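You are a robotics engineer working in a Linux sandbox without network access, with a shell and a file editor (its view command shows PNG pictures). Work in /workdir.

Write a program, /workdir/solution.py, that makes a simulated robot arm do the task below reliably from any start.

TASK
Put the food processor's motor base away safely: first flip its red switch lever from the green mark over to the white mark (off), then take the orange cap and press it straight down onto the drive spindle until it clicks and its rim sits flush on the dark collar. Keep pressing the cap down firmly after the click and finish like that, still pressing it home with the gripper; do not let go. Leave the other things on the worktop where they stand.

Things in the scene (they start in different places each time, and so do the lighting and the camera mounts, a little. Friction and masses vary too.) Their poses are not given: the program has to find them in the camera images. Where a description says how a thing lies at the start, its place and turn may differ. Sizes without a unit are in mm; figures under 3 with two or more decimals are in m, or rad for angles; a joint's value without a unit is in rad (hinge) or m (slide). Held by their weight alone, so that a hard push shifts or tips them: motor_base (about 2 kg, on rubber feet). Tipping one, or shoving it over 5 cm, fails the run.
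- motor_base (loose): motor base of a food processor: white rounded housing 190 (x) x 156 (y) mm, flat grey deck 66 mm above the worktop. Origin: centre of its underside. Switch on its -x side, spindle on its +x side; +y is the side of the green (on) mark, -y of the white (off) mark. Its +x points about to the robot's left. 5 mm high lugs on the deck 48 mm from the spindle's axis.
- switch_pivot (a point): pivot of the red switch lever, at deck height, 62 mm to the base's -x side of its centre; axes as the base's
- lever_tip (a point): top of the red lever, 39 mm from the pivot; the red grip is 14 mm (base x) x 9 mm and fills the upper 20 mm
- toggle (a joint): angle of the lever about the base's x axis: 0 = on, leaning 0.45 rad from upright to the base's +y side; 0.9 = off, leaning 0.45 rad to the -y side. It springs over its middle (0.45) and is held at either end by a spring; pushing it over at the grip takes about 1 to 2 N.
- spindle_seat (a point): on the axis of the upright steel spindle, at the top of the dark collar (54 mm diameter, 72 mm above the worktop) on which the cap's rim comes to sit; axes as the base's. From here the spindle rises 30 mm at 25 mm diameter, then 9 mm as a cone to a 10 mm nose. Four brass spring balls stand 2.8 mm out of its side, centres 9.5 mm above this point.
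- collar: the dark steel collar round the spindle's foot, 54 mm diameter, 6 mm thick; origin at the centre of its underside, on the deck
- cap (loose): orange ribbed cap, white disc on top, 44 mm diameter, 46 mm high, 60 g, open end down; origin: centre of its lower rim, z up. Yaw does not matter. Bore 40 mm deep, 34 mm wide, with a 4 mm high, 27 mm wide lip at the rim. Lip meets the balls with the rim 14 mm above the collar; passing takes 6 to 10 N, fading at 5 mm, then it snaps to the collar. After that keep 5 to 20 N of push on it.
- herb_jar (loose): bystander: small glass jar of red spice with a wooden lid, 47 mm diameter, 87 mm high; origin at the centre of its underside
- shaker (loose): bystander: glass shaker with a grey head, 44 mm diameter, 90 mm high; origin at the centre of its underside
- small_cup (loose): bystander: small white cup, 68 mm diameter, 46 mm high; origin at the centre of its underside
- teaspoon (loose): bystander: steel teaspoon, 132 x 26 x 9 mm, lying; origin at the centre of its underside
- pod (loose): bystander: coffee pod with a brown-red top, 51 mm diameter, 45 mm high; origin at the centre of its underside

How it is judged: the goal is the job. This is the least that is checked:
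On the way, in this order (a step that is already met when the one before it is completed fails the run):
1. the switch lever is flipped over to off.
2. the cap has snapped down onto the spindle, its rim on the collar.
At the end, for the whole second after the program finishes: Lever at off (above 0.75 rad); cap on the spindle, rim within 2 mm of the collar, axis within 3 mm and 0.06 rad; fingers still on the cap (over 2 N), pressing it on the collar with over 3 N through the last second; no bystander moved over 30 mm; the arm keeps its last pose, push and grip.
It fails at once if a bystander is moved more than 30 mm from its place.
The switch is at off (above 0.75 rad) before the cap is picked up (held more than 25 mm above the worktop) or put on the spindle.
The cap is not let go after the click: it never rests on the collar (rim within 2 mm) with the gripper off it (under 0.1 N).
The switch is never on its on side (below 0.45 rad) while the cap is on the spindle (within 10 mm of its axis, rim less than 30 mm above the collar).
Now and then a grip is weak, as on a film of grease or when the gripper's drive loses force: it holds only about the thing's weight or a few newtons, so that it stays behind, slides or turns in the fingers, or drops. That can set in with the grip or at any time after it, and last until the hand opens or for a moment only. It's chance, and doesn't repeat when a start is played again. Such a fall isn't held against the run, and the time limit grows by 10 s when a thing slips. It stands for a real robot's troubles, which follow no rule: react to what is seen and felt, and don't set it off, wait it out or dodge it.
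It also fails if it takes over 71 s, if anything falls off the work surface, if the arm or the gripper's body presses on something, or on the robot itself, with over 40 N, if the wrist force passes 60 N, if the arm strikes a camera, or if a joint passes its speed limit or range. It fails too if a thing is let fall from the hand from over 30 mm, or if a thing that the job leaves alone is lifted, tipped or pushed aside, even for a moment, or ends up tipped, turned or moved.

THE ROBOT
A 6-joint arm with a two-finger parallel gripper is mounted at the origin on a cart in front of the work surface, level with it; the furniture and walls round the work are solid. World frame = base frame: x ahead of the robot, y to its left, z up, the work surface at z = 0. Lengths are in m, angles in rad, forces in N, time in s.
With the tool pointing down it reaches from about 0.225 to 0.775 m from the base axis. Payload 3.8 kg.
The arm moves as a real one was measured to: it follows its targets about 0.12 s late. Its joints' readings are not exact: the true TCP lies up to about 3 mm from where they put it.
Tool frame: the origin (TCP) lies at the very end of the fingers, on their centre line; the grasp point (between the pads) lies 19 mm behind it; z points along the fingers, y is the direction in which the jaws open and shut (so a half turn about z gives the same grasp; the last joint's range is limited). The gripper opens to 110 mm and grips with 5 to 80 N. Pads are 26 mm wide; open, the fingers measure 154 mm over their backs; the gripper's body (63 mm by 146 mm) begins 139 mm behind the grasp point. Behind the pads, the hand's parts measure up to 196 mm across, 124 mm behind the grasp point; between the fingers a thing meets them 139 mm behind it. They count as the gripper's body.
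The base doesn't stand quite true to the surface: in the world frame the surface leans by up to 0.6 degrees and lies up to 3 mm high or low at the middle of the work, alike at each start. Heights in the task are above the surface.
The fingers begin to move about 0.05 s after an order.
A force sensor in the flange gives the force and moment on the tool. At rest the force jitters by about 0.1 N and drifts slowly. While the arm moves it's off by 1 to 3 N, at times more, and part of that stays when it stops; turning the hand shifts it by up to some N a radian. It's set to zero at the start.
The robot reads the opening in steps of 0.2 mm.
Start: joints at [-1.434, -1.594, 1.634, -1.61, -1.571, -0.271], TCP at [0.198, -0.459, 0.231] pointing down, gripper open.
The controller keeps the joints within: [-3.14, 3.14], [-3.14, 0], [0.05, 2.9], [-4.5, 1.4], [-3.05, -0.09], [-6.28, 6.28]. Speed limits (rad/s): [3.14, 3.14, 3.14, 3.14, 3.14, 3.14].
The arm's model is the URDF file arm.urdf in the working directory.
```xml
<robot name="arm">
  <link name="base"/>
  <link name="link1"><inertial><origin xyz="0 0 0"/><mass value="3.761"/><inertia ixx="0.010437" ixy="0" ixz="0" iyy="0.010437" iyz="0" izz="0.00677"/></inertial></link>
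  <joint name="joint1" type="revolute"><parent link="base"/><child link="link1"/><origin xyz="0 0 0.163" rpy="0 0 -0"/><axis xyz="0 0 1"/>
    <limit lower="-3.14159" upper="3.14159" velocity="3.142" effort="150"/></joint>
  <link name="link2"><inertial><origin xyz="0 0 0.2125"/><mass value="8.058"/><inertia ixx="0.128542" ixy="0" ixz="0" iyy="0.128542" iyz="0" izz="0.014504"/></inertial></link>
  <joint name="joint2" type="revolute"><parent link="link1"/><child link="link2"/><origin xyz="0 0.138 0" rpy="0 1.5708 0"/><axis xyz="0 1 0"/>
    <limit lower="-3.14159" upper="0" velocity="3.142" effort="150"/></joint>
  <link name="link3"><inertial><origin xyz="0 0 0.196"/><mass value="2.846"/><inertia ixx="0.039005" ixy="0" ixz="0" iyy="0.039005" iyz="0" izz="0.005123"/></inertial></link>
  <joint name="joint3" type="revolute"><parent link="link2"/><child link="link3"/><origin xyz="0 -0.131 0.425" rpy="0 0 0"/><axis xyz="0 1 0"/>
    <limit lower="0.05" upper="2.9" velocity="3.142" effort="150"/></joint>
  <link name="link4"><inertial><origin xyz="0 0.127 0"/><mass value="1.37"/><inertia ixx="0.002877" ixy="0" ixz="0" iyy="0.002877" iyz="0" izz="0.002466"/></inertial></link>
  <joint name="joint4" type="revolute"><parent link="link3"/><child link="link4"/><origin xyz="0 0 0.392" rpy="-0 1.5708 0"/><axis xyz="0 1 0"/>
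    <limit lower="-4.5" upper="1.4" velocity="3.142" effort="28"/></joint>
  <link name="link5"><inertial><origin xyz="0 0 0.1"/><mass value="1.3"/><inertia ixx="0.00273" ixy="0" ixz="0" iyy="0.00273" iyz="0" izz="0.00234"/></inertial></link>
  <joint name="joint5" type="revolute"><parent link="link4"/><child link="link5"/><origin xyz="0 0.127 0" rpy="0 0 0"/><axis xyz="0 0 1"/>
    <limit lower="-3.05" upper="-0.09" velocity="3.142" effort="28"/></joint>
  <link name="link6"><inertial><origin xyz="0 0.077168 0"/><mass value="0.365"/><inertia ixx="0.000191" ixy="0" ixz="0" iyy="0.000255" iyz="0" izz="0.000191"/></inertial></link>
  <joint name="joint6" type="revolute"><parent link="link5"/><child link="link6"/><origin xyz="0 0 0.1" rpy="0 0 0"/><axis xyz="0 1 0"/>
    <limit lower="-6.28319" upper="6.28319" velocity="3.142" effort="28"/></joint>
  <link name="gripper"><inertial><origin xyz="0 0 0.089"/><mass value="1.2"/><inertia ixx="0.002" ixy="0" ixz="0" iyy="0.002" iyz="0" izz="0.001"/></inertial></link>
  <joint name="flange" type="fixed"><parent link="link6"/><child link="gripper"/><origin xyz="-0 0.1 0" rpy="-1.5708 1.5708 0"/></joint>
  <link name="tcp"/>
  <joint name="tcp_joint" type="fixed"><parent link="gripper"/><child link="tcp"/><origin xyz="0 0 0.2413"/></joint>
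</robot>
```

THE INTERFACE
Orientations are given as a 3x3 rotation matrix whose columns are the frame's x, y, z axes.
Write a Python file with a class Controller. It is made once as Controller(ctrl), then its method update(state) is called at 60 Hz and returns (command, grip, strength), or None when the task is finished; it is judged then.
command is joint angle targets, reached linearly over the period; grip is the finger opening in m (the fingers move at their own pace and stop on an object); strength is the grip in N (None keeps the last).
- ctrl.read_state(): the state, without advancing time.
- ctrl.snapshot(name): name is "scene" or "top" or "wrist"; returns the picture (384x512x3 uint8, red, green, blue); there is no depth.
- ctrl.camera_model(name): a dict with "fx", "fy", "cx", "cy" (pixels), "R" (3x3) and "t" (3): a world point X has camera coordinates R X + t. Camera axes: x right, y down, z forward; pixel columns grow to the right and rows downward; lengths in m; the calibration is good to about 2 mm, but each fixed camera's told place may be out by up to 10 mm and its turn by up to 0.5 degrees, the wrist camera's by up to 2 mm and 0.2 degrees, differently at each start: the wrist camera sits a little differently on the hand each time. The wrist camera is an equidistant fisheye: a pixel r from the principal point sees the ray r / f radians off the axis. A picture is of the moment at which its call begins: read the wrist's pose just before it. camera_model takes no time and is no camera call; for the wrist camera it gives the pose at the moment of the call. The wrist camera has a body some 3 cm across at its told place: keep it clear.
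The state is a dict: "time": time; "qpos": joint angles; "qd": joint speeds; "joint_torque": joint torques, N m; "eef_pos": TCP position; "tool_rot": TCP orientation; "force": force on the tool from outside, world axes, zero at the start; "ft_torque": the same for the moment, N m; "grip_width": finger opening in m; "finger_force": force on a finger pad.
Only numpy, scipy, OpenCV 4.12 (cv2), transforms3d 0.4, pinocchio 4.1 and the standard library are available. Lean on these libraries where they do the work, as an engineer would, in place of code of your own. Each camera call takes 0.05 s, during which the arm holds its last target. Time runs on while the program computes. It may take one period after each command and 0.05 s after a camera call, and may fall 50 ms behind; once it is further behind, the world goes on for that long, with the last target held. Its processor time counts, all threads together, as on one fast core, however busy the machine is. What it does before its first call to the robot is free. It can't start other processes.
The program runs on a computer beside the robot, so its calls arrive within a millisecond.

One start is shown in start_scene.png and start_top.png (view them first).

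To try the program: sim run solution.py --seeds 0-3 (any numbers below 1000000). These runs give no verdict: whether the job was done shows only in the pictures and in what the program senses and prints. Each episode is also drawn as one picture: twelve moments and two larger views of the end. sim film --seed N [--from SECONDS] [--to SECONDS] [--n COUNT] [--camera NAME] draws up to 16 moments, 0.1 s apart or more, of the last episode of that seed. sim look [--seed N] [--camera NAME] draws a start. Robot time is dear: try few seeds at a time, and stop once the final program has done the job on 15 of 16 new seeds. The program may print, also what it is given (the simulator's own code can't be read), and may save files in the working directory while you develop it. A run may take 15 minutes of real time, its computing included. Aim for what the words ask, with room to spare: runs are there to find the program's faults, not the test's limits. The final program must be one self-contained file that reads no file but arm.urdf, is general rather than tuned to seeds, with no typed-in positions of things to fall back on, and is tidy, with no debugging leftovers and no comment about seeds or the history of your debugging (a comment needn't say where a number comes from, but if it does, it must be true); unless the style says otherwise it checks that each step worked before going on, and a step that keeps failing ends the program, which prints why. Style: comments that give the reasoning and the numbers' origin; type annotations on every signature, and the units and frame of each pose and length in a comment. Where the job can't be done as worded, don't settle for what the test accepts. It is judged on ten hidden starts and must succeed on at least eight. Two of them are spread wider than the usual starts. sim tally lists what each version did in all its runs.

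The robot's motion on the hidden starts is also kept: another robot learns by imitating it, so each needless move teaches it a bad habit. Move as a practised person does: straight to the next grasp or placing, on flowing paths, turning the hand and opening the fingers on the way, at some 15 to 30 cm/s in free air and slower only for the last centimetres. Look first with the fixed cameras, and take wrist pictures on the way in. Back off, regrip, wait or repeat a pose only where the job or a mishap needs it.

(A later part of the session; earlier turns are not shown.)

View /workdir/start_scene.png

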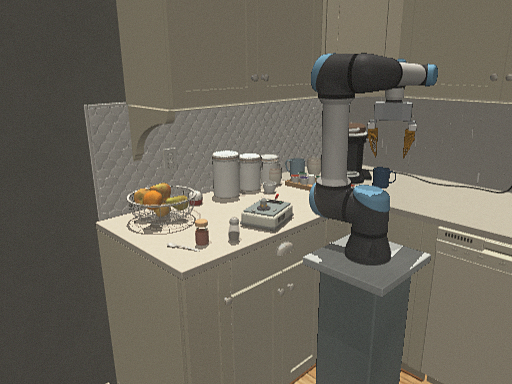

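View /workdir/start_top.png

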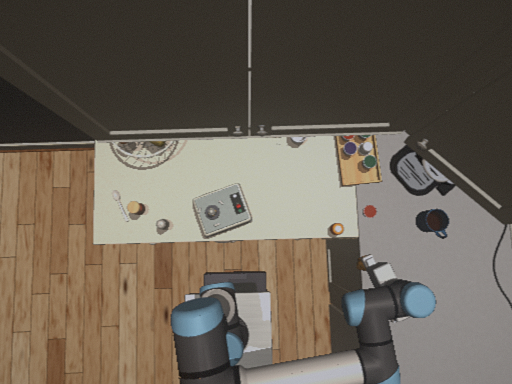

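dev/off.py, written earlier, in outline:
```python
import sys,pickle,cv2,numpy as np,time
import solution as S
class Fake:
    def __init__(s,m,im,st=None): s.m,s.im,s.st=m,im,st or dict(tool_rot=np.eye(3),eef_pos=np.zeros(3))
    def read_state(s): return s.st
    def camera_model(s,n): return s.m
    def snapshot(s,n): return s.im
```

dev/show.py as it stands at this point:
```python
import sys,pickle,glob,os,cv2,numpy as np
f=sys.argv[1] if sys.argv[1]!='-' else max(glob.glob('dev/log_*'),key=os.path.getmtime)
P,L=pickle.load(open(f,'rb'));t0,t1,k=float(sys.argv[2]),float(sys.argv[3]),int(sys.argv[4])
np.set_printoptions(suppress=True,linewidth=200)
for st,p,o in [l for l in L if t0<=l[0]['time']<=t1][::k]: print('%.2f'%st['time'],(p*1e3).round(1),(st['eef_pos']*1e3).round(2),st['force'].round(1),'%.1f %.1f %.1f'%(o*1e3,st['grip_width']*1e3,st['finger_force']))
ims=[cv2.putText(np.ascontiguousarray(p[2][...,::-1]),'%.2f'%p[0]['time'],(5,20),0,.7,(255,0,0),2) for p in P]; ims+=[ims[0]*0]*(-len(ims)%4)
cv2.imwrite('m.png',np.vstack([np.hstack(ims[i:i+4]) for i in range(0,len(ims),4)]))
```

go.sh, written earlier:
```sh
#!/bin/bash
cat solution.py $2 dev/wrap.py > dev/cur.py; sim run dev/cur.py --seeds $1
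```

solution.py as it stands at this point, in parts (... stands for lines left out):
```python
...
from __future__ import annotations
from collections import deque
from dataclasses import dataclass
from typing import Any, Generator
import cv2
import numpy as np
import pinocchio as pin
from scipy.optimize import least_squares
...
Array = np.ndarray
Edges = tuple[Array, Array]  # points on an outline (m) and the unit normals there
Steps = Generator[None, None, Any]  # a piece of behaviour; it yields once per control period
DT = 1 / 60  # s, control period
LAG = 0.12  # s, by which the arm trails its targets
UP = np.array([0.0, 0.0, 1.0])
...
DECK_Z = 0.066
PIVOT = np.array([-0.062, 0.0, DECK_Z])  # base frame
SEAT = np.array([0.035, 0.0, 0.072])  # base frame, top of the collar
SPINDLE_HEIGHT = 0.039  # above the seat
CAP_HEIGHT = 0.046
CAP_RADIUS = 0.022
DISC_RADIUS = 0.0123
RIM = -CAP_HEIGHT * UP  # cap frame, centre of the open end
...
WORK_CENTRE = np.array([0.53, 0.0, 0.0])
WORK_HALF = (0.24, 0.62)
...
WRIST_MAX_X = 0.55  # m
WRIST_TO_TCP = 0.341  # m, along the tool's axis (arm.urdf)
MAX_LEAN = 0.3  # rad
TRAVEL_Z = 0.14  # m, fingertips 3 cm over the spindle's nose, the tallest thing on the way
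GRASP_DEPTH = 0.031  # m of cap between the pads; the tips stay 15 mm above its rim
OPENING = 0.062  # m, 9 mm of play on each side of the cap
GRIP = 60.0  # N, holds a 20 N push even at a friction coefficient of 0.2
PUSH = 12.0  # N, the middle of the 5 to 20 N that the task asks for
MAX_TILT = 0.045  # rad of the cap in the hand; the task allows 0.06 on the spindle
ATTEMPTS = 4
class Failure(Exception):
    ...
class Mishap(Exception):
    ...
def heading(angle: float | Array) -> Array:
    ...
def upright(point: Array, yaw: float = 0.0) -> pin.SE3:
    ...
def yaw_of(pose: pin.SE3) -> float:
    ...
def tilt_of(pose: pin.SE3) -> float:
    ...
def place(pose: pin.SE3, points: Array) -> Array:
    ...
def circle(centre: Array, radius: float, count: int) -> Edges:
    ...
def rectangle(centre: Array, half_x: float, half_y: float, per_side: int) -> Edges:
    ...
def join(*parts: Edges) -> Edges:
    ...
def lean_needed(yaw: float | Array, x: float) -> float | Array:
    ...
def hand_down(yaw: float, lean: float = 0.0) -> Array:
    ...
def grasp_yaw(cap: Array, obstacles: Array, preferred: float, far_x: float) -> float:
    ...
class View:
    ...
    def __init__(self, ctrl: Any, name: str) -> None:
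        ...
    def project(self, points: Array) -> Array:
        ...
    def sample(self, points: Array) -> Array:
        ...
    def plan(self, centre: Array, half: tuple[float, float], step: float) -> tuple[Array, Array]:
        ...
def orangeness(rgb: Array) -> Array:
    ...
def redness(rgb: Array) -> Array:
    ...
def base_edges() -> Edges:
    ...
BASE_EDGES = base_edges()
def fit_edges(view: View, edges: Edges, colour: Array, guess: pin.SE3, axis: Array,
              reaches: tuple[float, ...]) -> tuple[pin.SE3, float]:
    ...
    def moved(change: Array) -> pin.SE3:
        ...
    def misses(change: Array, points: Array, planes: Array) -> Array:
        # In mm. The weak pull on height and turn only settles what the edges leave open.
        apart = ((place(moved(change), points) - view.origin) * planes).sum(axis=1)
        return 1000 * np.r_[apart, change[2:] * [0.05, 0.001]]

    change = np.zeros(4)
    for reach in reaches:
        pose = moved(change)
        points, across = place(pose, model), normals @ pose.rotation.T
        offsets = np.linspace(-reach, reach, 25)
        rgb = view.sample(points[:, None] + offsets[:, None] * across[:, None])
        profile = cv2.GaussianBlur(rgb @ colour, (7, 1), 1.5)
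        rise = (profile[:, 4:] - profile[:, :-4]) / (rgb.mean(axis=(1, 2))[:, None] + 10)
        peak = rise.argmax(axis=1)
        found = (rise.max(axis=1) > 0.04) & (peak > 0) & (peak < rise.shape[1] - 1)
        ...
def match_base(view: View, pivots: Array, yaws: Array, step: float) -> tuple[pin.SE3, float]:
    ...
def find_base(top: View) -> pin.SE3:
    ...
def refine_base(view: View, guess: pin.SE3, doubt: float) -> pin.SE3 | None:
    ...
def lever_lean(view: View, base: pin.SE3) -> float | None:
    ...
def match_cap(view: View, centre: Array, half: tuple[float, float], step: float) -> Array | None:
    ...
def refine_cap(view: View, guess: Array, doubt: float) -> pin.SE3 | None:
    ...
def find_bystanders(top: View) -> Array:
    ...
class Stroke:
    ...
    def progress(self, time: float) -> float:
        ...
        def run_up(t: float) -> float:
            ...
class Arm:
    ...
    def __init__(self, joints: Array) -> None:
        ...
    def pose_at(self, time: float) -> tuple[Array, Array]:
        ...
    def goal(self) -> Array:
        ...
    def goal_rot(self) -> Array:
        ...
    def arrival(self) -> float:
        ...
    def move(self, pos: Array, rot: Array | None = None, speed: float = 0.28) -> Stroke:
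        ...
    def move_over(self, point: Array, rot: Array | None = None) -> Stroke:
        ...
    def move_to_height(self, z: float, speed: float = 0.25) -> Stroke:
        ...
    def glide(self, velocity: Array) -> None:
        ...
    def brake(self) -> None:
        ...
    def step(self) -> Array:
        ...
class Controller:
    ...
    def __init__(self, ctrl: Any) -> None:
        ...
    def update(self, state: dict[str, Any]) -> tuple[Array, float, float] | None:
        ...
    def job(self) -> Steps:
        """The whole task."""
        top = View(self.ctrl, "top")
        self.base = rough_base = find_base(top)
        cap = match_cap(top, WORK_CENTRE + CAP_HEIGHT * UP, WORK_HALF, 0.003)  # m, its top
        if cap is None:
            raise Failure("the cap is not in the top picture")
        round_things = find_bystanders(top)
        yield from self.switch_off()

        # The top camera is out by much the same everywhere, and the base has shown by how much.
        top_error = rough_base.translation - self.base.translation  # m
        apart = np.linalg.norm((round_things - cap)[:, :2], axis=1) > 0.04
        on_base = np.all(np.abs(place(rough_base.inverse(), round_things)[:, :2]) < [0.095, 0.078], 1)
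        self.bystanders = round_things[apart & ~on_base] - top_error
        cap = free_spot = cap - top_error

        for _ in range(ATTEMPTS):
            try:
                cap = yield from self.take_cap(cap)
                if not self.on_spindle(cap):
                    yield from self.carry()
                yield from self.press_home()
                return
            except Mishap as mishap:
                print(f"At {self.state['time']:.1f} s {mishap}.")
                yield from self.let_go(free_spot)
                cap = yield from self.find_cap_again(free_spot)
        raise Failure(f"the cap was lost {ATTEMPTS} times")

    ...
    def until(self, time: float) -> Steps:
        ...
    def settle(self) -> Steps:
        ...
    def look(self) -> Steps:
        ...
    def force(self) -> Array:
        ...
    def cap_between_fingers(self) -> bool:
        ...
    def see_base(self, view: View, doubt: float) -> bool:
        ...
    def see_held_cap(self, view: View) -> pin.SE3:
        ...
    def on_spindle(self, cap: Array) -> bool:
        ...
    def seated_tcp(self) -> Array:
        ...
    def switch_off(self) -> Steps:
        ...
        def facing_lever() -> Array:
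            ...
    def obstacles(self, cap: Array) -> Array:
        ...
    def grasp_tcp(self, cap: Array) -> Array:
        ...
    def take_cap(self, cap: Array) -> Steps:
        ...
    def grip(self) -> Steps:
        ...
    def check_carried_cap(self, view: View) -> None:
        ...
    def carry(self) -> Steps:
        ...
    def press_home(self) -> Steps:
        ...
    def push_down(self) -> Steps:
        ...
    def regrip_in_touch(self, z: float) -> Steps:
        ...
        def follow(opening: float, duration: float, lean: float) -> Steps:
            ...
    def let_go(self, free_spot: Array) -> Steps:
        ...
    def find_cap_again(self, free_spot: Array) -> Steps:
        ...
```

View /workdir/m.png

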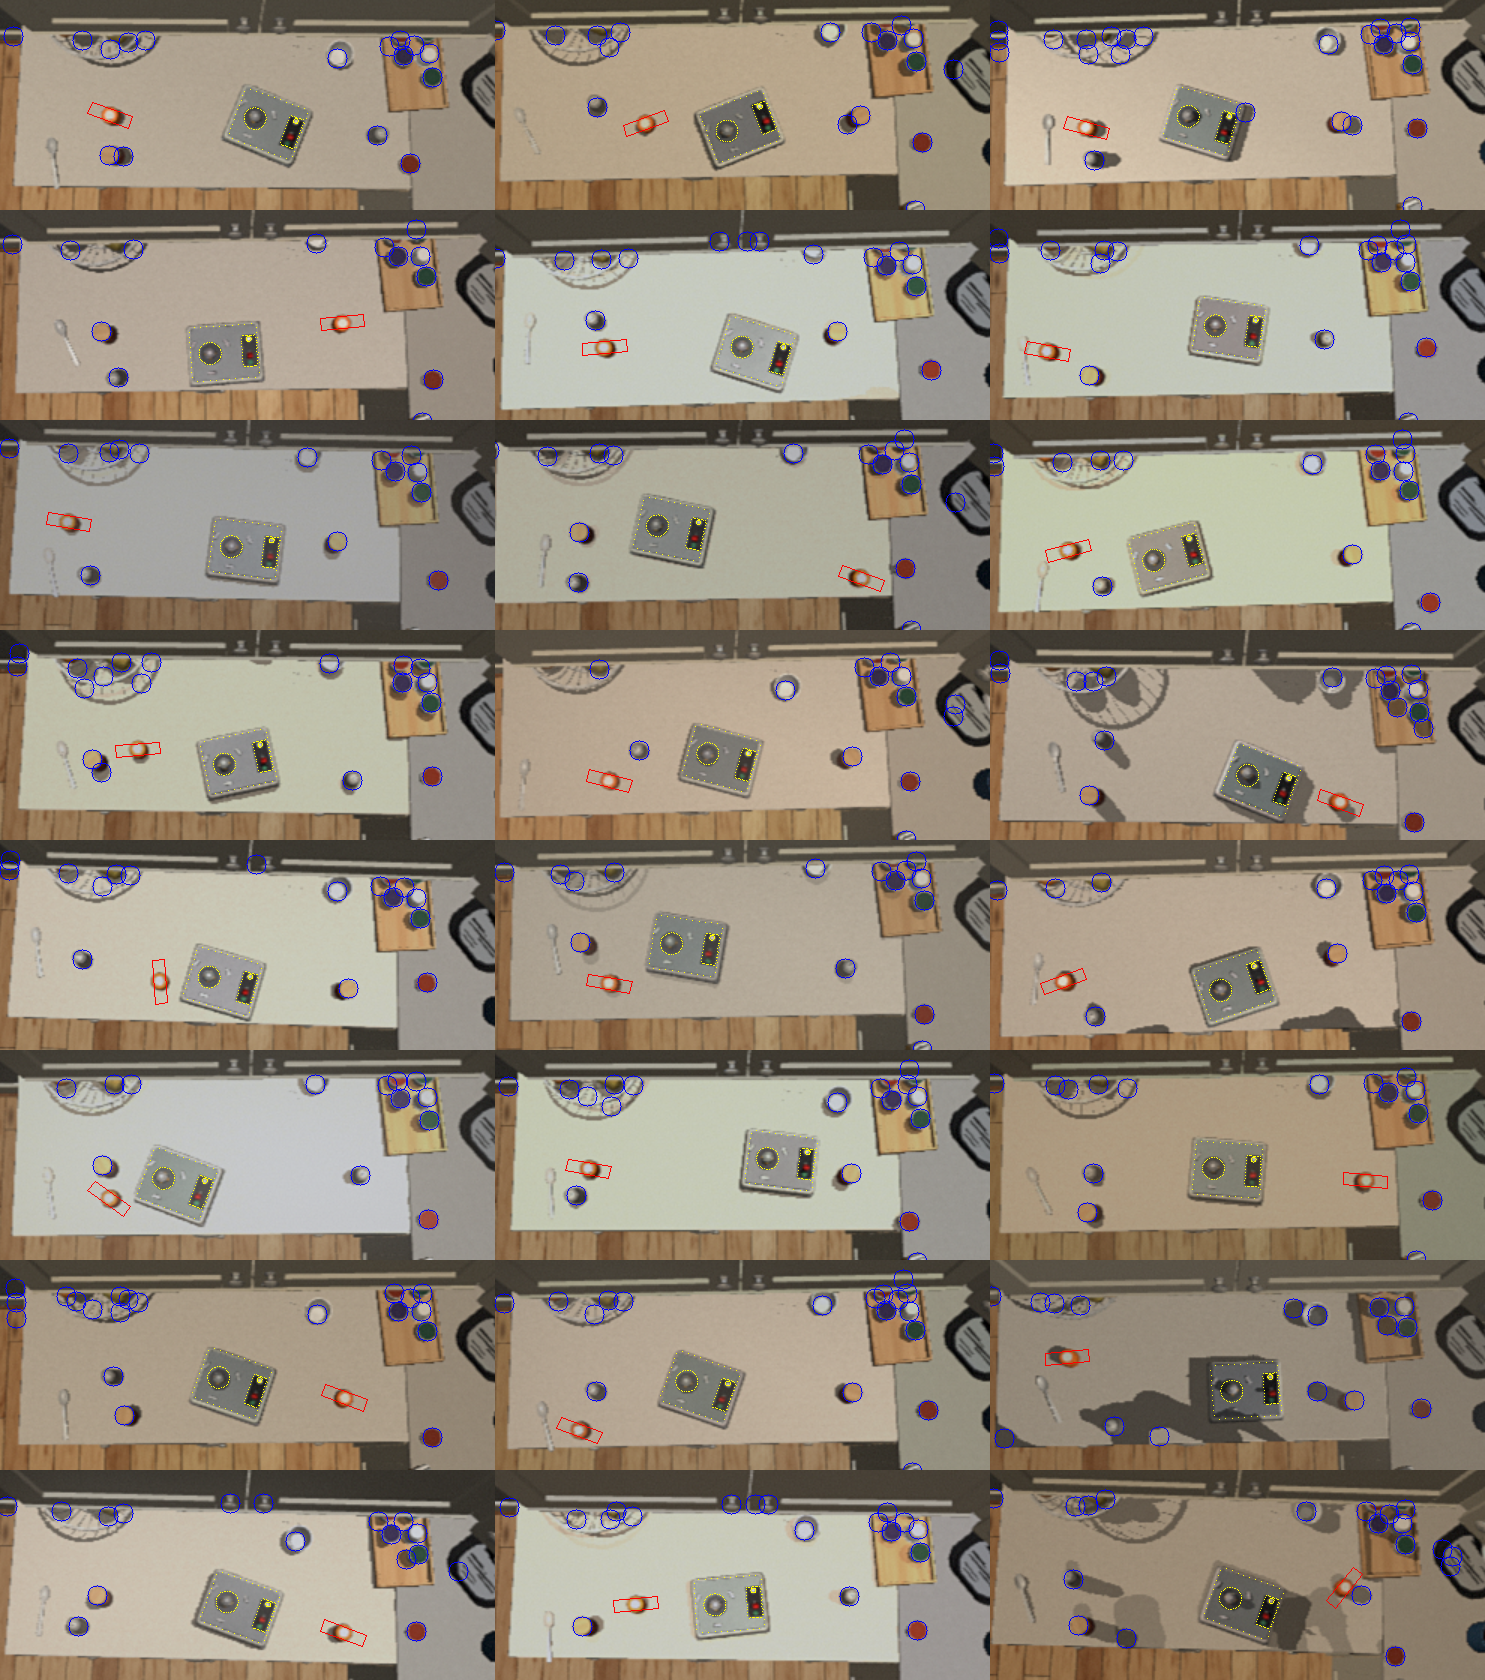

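```bash
cd /workdir; sed -i 's/axis=1) > 0.04$/axis=1) > 0.055/' solution.py; for s in 4 12 13 20; do dev/go.sh $s; done
```

```text
seed 4: ran (15.0 s, 0.12 s of it while the program computed)
  peaks (forces smoothed over 0.04 s; joint_speed as a share of its limit): {'wrist_N': 11.14, 'joint_speed': 0.23}
  printed:
      base [ 469.9 -134.1    0.9] yaw 72.0 sup 0.83
      base [ 470.9 -135.     1.4] yaw 71.8 sup 0.97
      lever -0.39999999999999997
      guess [497.7 238.8  47.4] yaw 190 nearest 38
      cap [489.1 243.   42.3] tilt 0.6 sup 0.98 tool [-10.5 106.5  97.8] rim [-10.3 106.9 143.8]
      cap [490.7 241.2  42.6] tilt 0.7 sup 0.94 tool [-0.9 -1.7 69.3] rim [ -0.3  -1.7 115.3]
      cap [490.3 241.7  43.7] tilt 0.2 sup 1.00 tool [  0.2   0.6 -32.1] rim [ 0.   0.6 13.9]
      cap [490.6 241.7  96.9] tilt 0.5 sup 1.00 tool [  0.2   0.6 -32.3] rim [-0.3  0.6 13.7]
      cap [485.3  28.7 173.8] tilt 0.8 sup 1.00 tool [  0.1   0.6 -32.6] rim [-0.6  0.6 13.4]
      base [ 474.7 -134.3    1.6] yaw 71.9 sup 0.76
      cap [485.3 -76.9 173.5] tilt 0.8 sup 1.00 tool [  0.1   0.6 -32.5] rim [-0.5  0.6 13.5]
      base [ 472.9 -135.     3.3] yaw 71.9 sup 0.60
      push True T 5.5 err(tool) [ 1.4 -0.7  4.2] F [-1.6  1.4 11.8] maxFz 13.8 maxFxy 6.4
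      cap [ 482.  -102.8  117.6] tilt 0.7 sup 1.00 tool [ -0.1   0.6 -33. ] rim [-0.5  0.7 13. ]
    Done: the switch is off and the cap is pressed home.
    LOG dev/log_223932.pkl t 13.65
seed 4 drawn, picture: /workdir/pics/film_4_4.png
1 run
seed 12: ran (16.17 s, 0.12 s of it while the program computed)
  peaks (forces smoothed over 0.04 s; joint_speed as a share of its limit): {'wrist_N': 11.98, 'joint_speed': 0.63}
  printed:
      base [450.2 -44.3   3.2] yaw 76.3 sup 0.85
      base [451.  -44.6   3.8] yaw 76.3 sup 0.97
      lever -0.39999999999999997
      guess [445.9 114.8  49.8] yaw 105 nearest 59
      cap [447.6 116.1  45.8] tilt 1.2 sup 0.94 tool [19.6 11.2 94.3] rim [ 20.5  11.2 140.3]
      cap [447.6 115.9  45.1] tilt 1.1 sup 0.96 tool [-0.1 -0.4 69.8] rim [  0.9  -0.5 115.8]
      cap [448.5 115.7  46.8] tilt 0.4 sup 1.00 tool [ -0.4   0.8 -32.5] rim [-0.1  0.8 13.5]
    At 6.2 s the cap slipped out of the fingers.
      cap [449.3 114.9  45.8] tilt 1.6 sup 0.98 tool [ -1.3   1.2 108.9] rim [ -0.    1.1 154.9]
      guess [449.3 114.9  45.8] yaw 100 nearest 60
      cap [449.3 114.9  46. ] tilt 1.5 sup 0.96 tool [ -1.4   1.2 108.9] rim [ -0.2   1.2 154.9]
      cap [449.  114.9  45. ] tilt 1.1 sup 0.98 tool [ 0.2 -0.6 78.8] rim [  1.1  -0.7 124.8]
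      cap [449.8 114.8  46.9] tilt 0.3 sup 1.00 tool [ -0.3   0.8 -32.8] rim [-0.1  0.8 13.2]
      cap [450.1 114.7 100.1] tilt 0.0 sup 1.00 tool [ -0.4   0.8 -33.1] rim [-0.5  0.8 12.9]
      cap [451.1 104.4 170.8] tilt 0.2 sup 1.00 tool [ -0.4   0.8 -33. ] rim [-0.5  0.8 13. ]
      base [454.  -46.5   2.4] yaw 76.3 sup 0.57
      cap [460.1  13.5 174.4] tilt 0.4 sup 1.00 tool [ -0.3   0.8 -32.8] rim [-0.6  0.8 13.2]
      base [452.8 -46.8   3.4] yaw 76.3 sup 0.89
      push True T 4.6 err(tool) [ 0.2 -0.7  2. ] F [-2.5  1.  11.4] maxFz 11.7 maxFxy 6.6
      cap [460.2 -12.4 119.8] tilt 0.4 sup 1.00 tool [ -0.3   0.8 -33.2] rim [-0.6  0.8 12.8]
    Done: the switch is off and the cap is pressed home.
    LOG dev/log_224519.pkl t 14.82
seed 12 drawn, picture: /workdir/pics/film_5_12.png
1 run
seed 13: ran (14.08 s, 0.07 s of it while the program computed)
  peaks (forces smoothed over 0.04 s; joint_speed as a share of its limit): {'wrist_N': 11.44, 'joint_speed': 0.24}
  printed:
      base [523.1  51.5   2.9] yaw 80.2 sup 0.85
      base [524.1  51.    2.8] yaw 80.1 sup 0.92
      lever -0.375
      guess [433.2 245.3  48.8] yaw 170 nearest 93
      cap [434.  244.8  44.3] tilt 0.3 sup 1.00 tool [ 9.6 21.  95.7] rim [  9.3  21.  141.7]
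      cap [434.  244.6  44.3] tilt 0.5 sup 1.00 tool [ 0.3 -0.4 70.7] rim [ -0.   -0.4 116.7]
      cap [433.8 244.2  46.1] tilt 0.8 sup 1.00 tool [  0.1  -0.5 -32.7] rim [-0.5 -0.4 13.3]
      cap [433.9 244.2  98.8] tilt 0.7 sup 1.00 tool [  0.2  -0.5 -32.4] rim [-0.4 -0.5 13.5]
      cap [462.5 197.1 174.5] tilt 0.9 sup 1.00 tool [  0.1  -0.5 -32.5] rim [-0.6 -0.5 13.5]
      base [527.   52.4   4.2] yaw 80.2 sup 0.90
      cap [519.4 107.9 176.3] tilt 0.9 sup 1.00 tool [  0.   -0.5 -32.8] rim [-0.7 -0.5 13.2]
      base [525.9  50.4   4.2] yaw 80.0 sup 0.77
      push True T 5.0 err(tool) [ 1.1 -0.2  3. ] F [-2.1  0.5 11. ] maxFz 11.7 maxFxy 6.4
      cap [530.1  85.  119.2] tilt 1.0 sup 1.00 tool [  0.1  -0.5 -32.9] rim [-0.7 -0.4 13.1]
    Done: the switch is off and the cap is pressed home.
    LOG dev/log_224849.pkl t 12.73
seed 13 drawn, picture: /workdir/pics/film_6_13.png
1 run
seed 20: ran (15.32 s)
  peaks (forces smoothed over 0.04 s; joint_speed as a share of its limit): {'wrist_N': 16.17, 'joint_speed': 0.22}
  printed:
      base [ 474.2 -129.1    3. ] yaw 92.4 sup 0.77
      base [ 475.4 -129.9    4.6] yaw 92.0 sup 0.84
      lever -0.375
      guess [565.4 318.1  50.6] yaw 180 nearest 106
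      cap [566.1 320.1  45. ] tilt 0.0 sup 1.00 tool [-16.8 101.5  95.8] rim [-15.1 101.5 141.8]
      cap [567.3 318.   45.4] tilt 0.5 sup 1.00 tool [ 3.  -1.8 69.6] rim [  4.7  -1.7 115.5]
      cap [567.3 318.6  46.3] tilt 0.5 sup 1.00 tool [ -0.6   0.6 -31.8] rim [ 1.   0.6 14.1]
      cap [567.3 318.6 102.8] tilt 0.3 sup 1.00 tool [ -0.4   0.6 -31.4] rim [ 1.3  0.6 14.6]
      cap [503.3  33.2 177.1] tilt 0.9 sup 1.00 tool [ -0.6   0.5 -31.9] rim [ 0.8  0.6 14. ]
      base [ 480.2 -128.5    5.9] yaw 91.8 sup 0.69
      cap [483.5 -69.3 177.8] tilt 0.6 sup 1.00 tool [ -0.7   0.6 -32.1] rim [ 0.9  0.6 13.9]
      base [ 478.3 -129.8    5. ] yaw 91.4 sup 0.60
      push True T 5.4 err(tool) [ 1.6 -0.9  3.8] F [-2.1  1.4 11.2] maxFz 17.0 maxFxy 7.8
      cap [475.4 -95.6 119.5] tilt 0.6 sup 0.98 tool [ -0.7   0.6 -32.4] rim [ 0.9  0.7 13.6]
    Done: the switch is off and the cap is pressed home.
    LOG dev/log_225214.pkl t 13.97
seed 20 drawn, picture: /workdir/pics/film_7_20.png
1 run
```

```bash
cd /workdir; cat > dev/bias.py <<'E'
import sys,glob;sys.path.insert(0,'dev')
from off import *
np.set_printoptions(suppress=True,precision=1,linewidth=200)
from solution import *
def parts(s=1):
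    mark,o=circle(PIVOT+[0,-.029,.002],.006,16)
    return dict(plate=rectangle(PIVOT+.001*UP,.018,.038,10),mark=(mark,-o),collar=circle(SEAT-.002*UP,.027,40),deck=rectangle(DECK_Z*UP,.083,.066,10))
T=[]
for f in sorted(glob.glob('dev/log_*'))[:5]:
    P,L=pickle.load(open(f,'rb'));V=[View(Fake(m,im,st),n) for st,m,im,n in P]
    cap=refine_cap(V[-1],V[-1].hand.act(np.array([0,0,-.032])),.01);seat=place(cap,RIM)
    b=refine_base(V[2],find_base(V[0]),.03);gt=upright(seat,yaw_of(b))*upright(-SEAT);print(f,'gt',gt.translation*1e3)
    for i in (1,2,3,-3,-2,-1):
        v=V[i];out=[]
        for sel in (('plate','mark','collar','deck'),('plate','mark','collar'),('collar',),('deck',)):
            p,su=fit_edges(v,join(*[parts()[k] for k in sel]),np.full(3,1/3),gt,UP,(.004,.002))
            out.append(str(gt.actInv(place(p,SEAT))*1e3-SEAT*1e3)+' %.2f'%su)
        print(i,*out,sep='\t')
    for i in (2,-2,-1):
        v=V[i];u,w=np.meshgrid(np.arange(-300,300)/3e3,np.arange(-230,230)/3e3)
        X=place(gt,np.stack([-u,w,0*u+.067],-1));o=np.ascontiguousarray(np.clip(v.sample(X)[...,::-1]*1.2,0,255).astype(np.uint8))
        for q in BASE_EDGES[0]:
            c=gt.actInv(v.origin);q=c+(q-c)*(.067-c[2])/(q[2]-c[2]);cv2.circle(o,(int(round(300-q[0]*3e3)),int(round(230+q[1]*3e3))),1,(0,255,255),-1)
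        T.append(o)
cv2.imwrite('m2.png',np.vstack([np.hstack(T[i:i+3]) for i in (3,6,9,12)]))
E
python3 dev/bias.py; python3 dev/show.py dev/log_224519.pkl 5.3 7.0 3
```

View /workdir/m2.png

```text
dev/log_220202.pkl gt [ 505.  -133.3    1.7]
1	[1.  3.3 1.7] 0.80	[0.8 3.3 2.5] 0.84	[-3.6  3.   8.3] 0.85	[-0.9  3.3  2.1] 0.80
2	[0.4 2.2 0.9] 0.90	[0.4 2.1 3.1] 0.94	[-0.8  1.8  5.9] 0.93	[0.5 2.1 0.2] 0.90
3	[-0.5  2.3  0.7] 0.71	[-0.6  2.1  3.3] 0.71	[-1.8  1.3  5.8] 0.80	[-0.4  2.2  0.4] 0.72
-3	[ 0.2 -0.1  1.1] 0.83	[ 0.1 -0.1  1.1] 0.98	[ 0.2 -0.   1.1] 1.00	[ 0.5 -0.4 -1.3] 0.68
-2	[-0.2  0.2  2.3] 0.71	[-0.2  0.3  2.2] 0.79	[-0.3  0.2  0.3] 0.62	[ 0.3  0.3 -1.6] 0.62
-1	[-0.5 -0.1  1.4] 0.60	[-0.3 -0.1  2.2] 0.65	[-0.4  0.4 -1. ] 0.42	[-0.1 -0.1 -0.9] 0.70
dev/log_223932.pkl gt [ 471.7 -135.9   -0.4]
1	[1.1 2.3 1.3] 0.83	[0.6 2.5 3.4] 0.85	[-4.   2.7  9.1] 0.88	[-0.6  2.2  2.3] 1.00
2	[0.6 0.9 1.6] 0.96	[0.6 1.  2.8] 1.00	[-0.2  0.8  4.9] 1.00	[0.6 0.9 0.6] 0.95
3	[-0.1  1.   1.2] 0.78	[-0.   1.   1.7] 0.81	[-1.3  0.3  5.3] 0.88	[-0.   0.7  0.8] 0.75
-3	[ 2.4 -2.4  1.9] 0.76	[ 2.7 -2.6  2.6] 0.90	[ 3.5 -2.7  4.3] 0.85	[ 4.5 -2.2  2.8] 0.68
-2	[ 1.2 -0.9  3.5] 0.60	[ 1.1 -1.   3.6] 0.62	[ 1.5 -1.1  4.9] 0.47	[ 1.1 -1.  -0.3] 0.62
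-1	[ 0.3 -0.2  2.7] 0.55	[ 0.4 -0.5  2.9] 0.57	[ 0.2 -0.1  0.9] 0.55	[ 0.3 -0.2 -0.4] 0.68
dev/log_224519.pkl gt [451.9 -46.7   1.7]
1	[2.  2.2 1.5] 0.87	[1.7 2.4 2.7] 0.92	[-1.4  2.2  7.2] 0.85	[0.3 2.1 2.2] 0.93
2	[1.8 1.4 2. ] 0.98	[1.9 1.4 2.9] 0.99	[1.1 1.2 5.1] 0.97	[1.7 1.3 0.9] 0.93
3	[1.1 1.4 1.8] 0.83	[1.  1.4 2.6] 0.85	[0.2 0.9 4.8] 0.93	[1.2 1.4 1.5] 0.80
-3	[ 0.7 -1.9  0.9] 0.57	[ 0.9 -1.8  1.8] 0.53	[ 0.9 -1.8  2.9] 1.00	[ 0.8 -2.  -0. ] 0.62
-2	[ 0.1 -0.8  1.6] 0.89	[ 0.1 -0.8  2.5] 0.94	[ 0.1 -0.8  2.5] 0.85	[ 2.1 -0.9 -0.4] 0.65
-1	[-0.5 -0.2  0.8] 0.82	[-0.5 -0.3  1.8] 0.81	[-1.4 -0.6  6.4] 0.53	[-0.5 -0.4 -0.5] 0.85
dev/log_224849.pkl gt [524.8  50.5   1.2]
1	[0.8 1.9 1.6] 0.85	[0.4 2.  3.5] 0.85	[-1.9  2.   5.4] 0.82	[-0.9  1.8  2.5] 0.97
2	[0.4 0.8 1.8] 0.93	[0.2 1.  3.9] 0.99	[-0.8  0.6  6.1] 0.95	[0.5 0.8 0.8] 0.88
3	[-0.2  0.9  1.4] 0.76	[-0.3  0.8  3.1] 0.80	[-1.2  0.2  5.2] 0.82	[-0.2  0.8  1. ] 0.78
-3	[ 2.2 -1.8  2.9] 0.88	[ 2.4 -1.8  4.1] 0.97	[ 3.1 -1.7  6.3] 1.00	[ 2.6 -2.   1.1] 0.95
-2	[ 0.2 -1.1  3.1] 0.77	[ 0.2 -1.1  2.8] 0.85	[ 0.1 -1.1  2.7] 0.62	[ 0.1 -1.1  4.2] 0.57
-1	[-0.3 -0.7  3.1] 0.61	[-0.2 -0.7  3.4] 0.66	[-0.2 -0.5  2. ] 0.45	[-0.1 -0.7  1.3] 0.53
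dev/log_225214.pkl gt [ 477.2 -130.6    1.4]
1	[1.7 3.1 1.3] 0.80	[1.2 3.3 3.6] 0.80	[0.9 3.3 1.8] 0.65	[0.1 2.9 2.2] 0.90
2	[0.7 1.8 3.1] 0.87	[0.7 1.8 3.5] 0.97	[0.2 1.7 4.5] 0.93	[1.  1.3 1.2] 0.72
3	[0.  1.8 2. ] 0.69	[-0.1  1.9  2.4] 0.76	[-0.7  1.5  4.5] 0.82	[0.3 1.1 1.1] 0.62
-3	[ 2.1 -3.2  4.7] 0.68	[ 1.5 -3.1  4.1] 0.84	[ 2.8 -3.8  7.4] 0.68	[ 1.8 -3.3  1.9] 0.72
-2	[ 0.7 -1.2  3.6] 0.63	[ 0.7 -0.9  4. ] 0.73	[ 2.5 -2.5 12.3] 0.35	[ 0.4 -1.1 -0.6] 0.57
-1	[-0.  -0.3  2.6] 0.54	[ 0.1 -0.1  3.1] 0.67	[ 0.1 -0.3  0.2] 0.47	[ 0.7 -1.2  0. ] 0.60
5.30 [447.6 115.9  16.9] [447.71 115.87  33.75] [-1.2  0.5 -0.8] 62.0 62.0 0.0
5.35 [447.6 115.9  14.8] [447.51 115.86  26.32] [-0.4  0.3 -1.3] 62.0 62.0 0.0
5.40 [447.6 115.9  14.2] [447.37 115.88  20.85] [-0.6  1.  -1.1] 62.0 62.0 0.0
5.45 [447.6 115.9  14.1] [447.3  115.84  17.37] [-0.6 -0.  -1.4] 62.0 62.0 0.0
5.50 [447.6 115.9  14.1] [447.43 115.83  15.65] [-0.2  0.3 -0.5] 30.0 62.0 0.0
5.55 [447.6 115.9  14.1] [447.49 115.86  14.79] [-0.6  0.7  0.1] 30.0 62.0 0.0
5.60 [447.6 115.9  14.1] [447.49 115.88  14.36] [-0.5  0.1 -0.1] 30.0 52.8 0.0
5.65 [447.6 115.9  14.1] [447.63 115.86  14.28] [-1.2  0.1  1.8] 30.0 41.4 60.0
5.75 [447.6 115.9  14.3] [447.64 115.87  14.23] [-1.2  0.3  2.5] 30.0 41.4 60.0
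5.80 [447.6 115.9  15.3] [447.65 115.85  14.24] [-0.7  0.4  1.6] 30.0 41.4 60.0
5.85 [447.6 115.9  17.9] [447.59 115.86  14.41] [-0.1 -0.1 -0.6] 30.0 40.9 33.4
5.90 [447.6 115.9  22.6] [447.48 115.87  15.16] [-0.1  0.5 -1.7] 30.0 43.1 5.6
5.95 [447.6 115.9  29.6] [447.39 115.87  17.19] [ 0.3  0.2 -1.5] 30.0 43.6 2.4
6.00 [447.6 115.9  38.9] [447.3  115.87  20.89] [-0.5  0.1 -1.9] 30.0 43.6 2.1
6.05 [447.6 115.9  49.9] [447.27 115.88  26.61] [-0.1  0.8 -1.9] 30.0 43.6 2.1
6.10 [447.6 115.9  62.1] [447.28 115.87  34.44] [-0.2 -0.3  0.3] 30.0 43.1 2.1
6.15 [447.6 115.9  74.6] [447.46 115.83  44.15] [-1.7 -1.1 -0.6] 30.0 42.0 2.0
6.20 [447.6 115.9  87. ] [447.67 115.85  55.28] [-1.8  1.   0.4] 30.0 35.6 0.0
6.25 [447.6 115.9  98.1] [447.84 115.83  67.17] [-1.8  1.3 -0.2] 30.0 31.9 0.0
6.30 [447.6 115.9 105.2] [447.97 115.82  79.23] [-1.6  0.8  0.5] 30.0 30.6 0.0
6.35 [447.6 115.9 107.7] [448.16 115.88  90.32] [ 0.4 -0.   1.2] 30.0 30.1 0.0
6.40 [447.6 115.9 107.9] [448.36 115.85  98.79] [ 0.  -0.1  1.3] 30.0 30.1 0.0
6.45 [447.6 115.9 107.9] [448.28 115.86 103.79] [ 0.2 -0.   0.6] 30.0 29.9 0.0
6.50 [447.6 115.9 107.9] [448.13 115.88 106.24] [-0.8  0.1  0.5] 30.0 29.9 0.0
6.55 [447.6 115.9 107.9] [447.89 115.87 107.22] [-0.9  0.4  0.1] 62.0 29.9 0.0
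6.60 [447.6 115.9 107.9] [447.76 115.86 107.6 ] [-0.5  0.3 -0.1] 62.0 31.7 0.0
6.65 [447.6 115.9 107.9] [447.71 115.85 107.78] [-0.4  0.   0. ] 62.0 44.2 0.0
6.70 [447.6 115.9 107.9] [447.68 115.82 107.87] [-0.5  0.1  0.1] 62.0 55.7 0.0
6.75 [447.6 115.9 107.9] [447.65 115.85 107.87] [-0.2  0.1  0. ] 62.0 59.8 0.0
6.80 [447.6 115.9 108.4] [447.63 115.86 107.88] [-0.2  0.3  0.1] 62.0 61.2 0.0
6.85 [447.6 115.9 110.5] [447.6  115.89 107.95] [-0.4  0.4 -0.2] 62.0 61.8 0.0
6.90 [447.6 115.9 114.7] [447.53 115.89 108.45] [-0.4  0.7 -0.7] 62.0 61.8 0.0
6.95 [447.6 115.9 121.2] [447.45 115.87 110.03] [ 0.4  1.2 -1.3] 62.0 62.0 0.0
7.00 [447.6 115.9 129.2] [447.35 115.89 113.3 ] [-0.2  1.1 -1.1] 62.0 62.0 0.0
```

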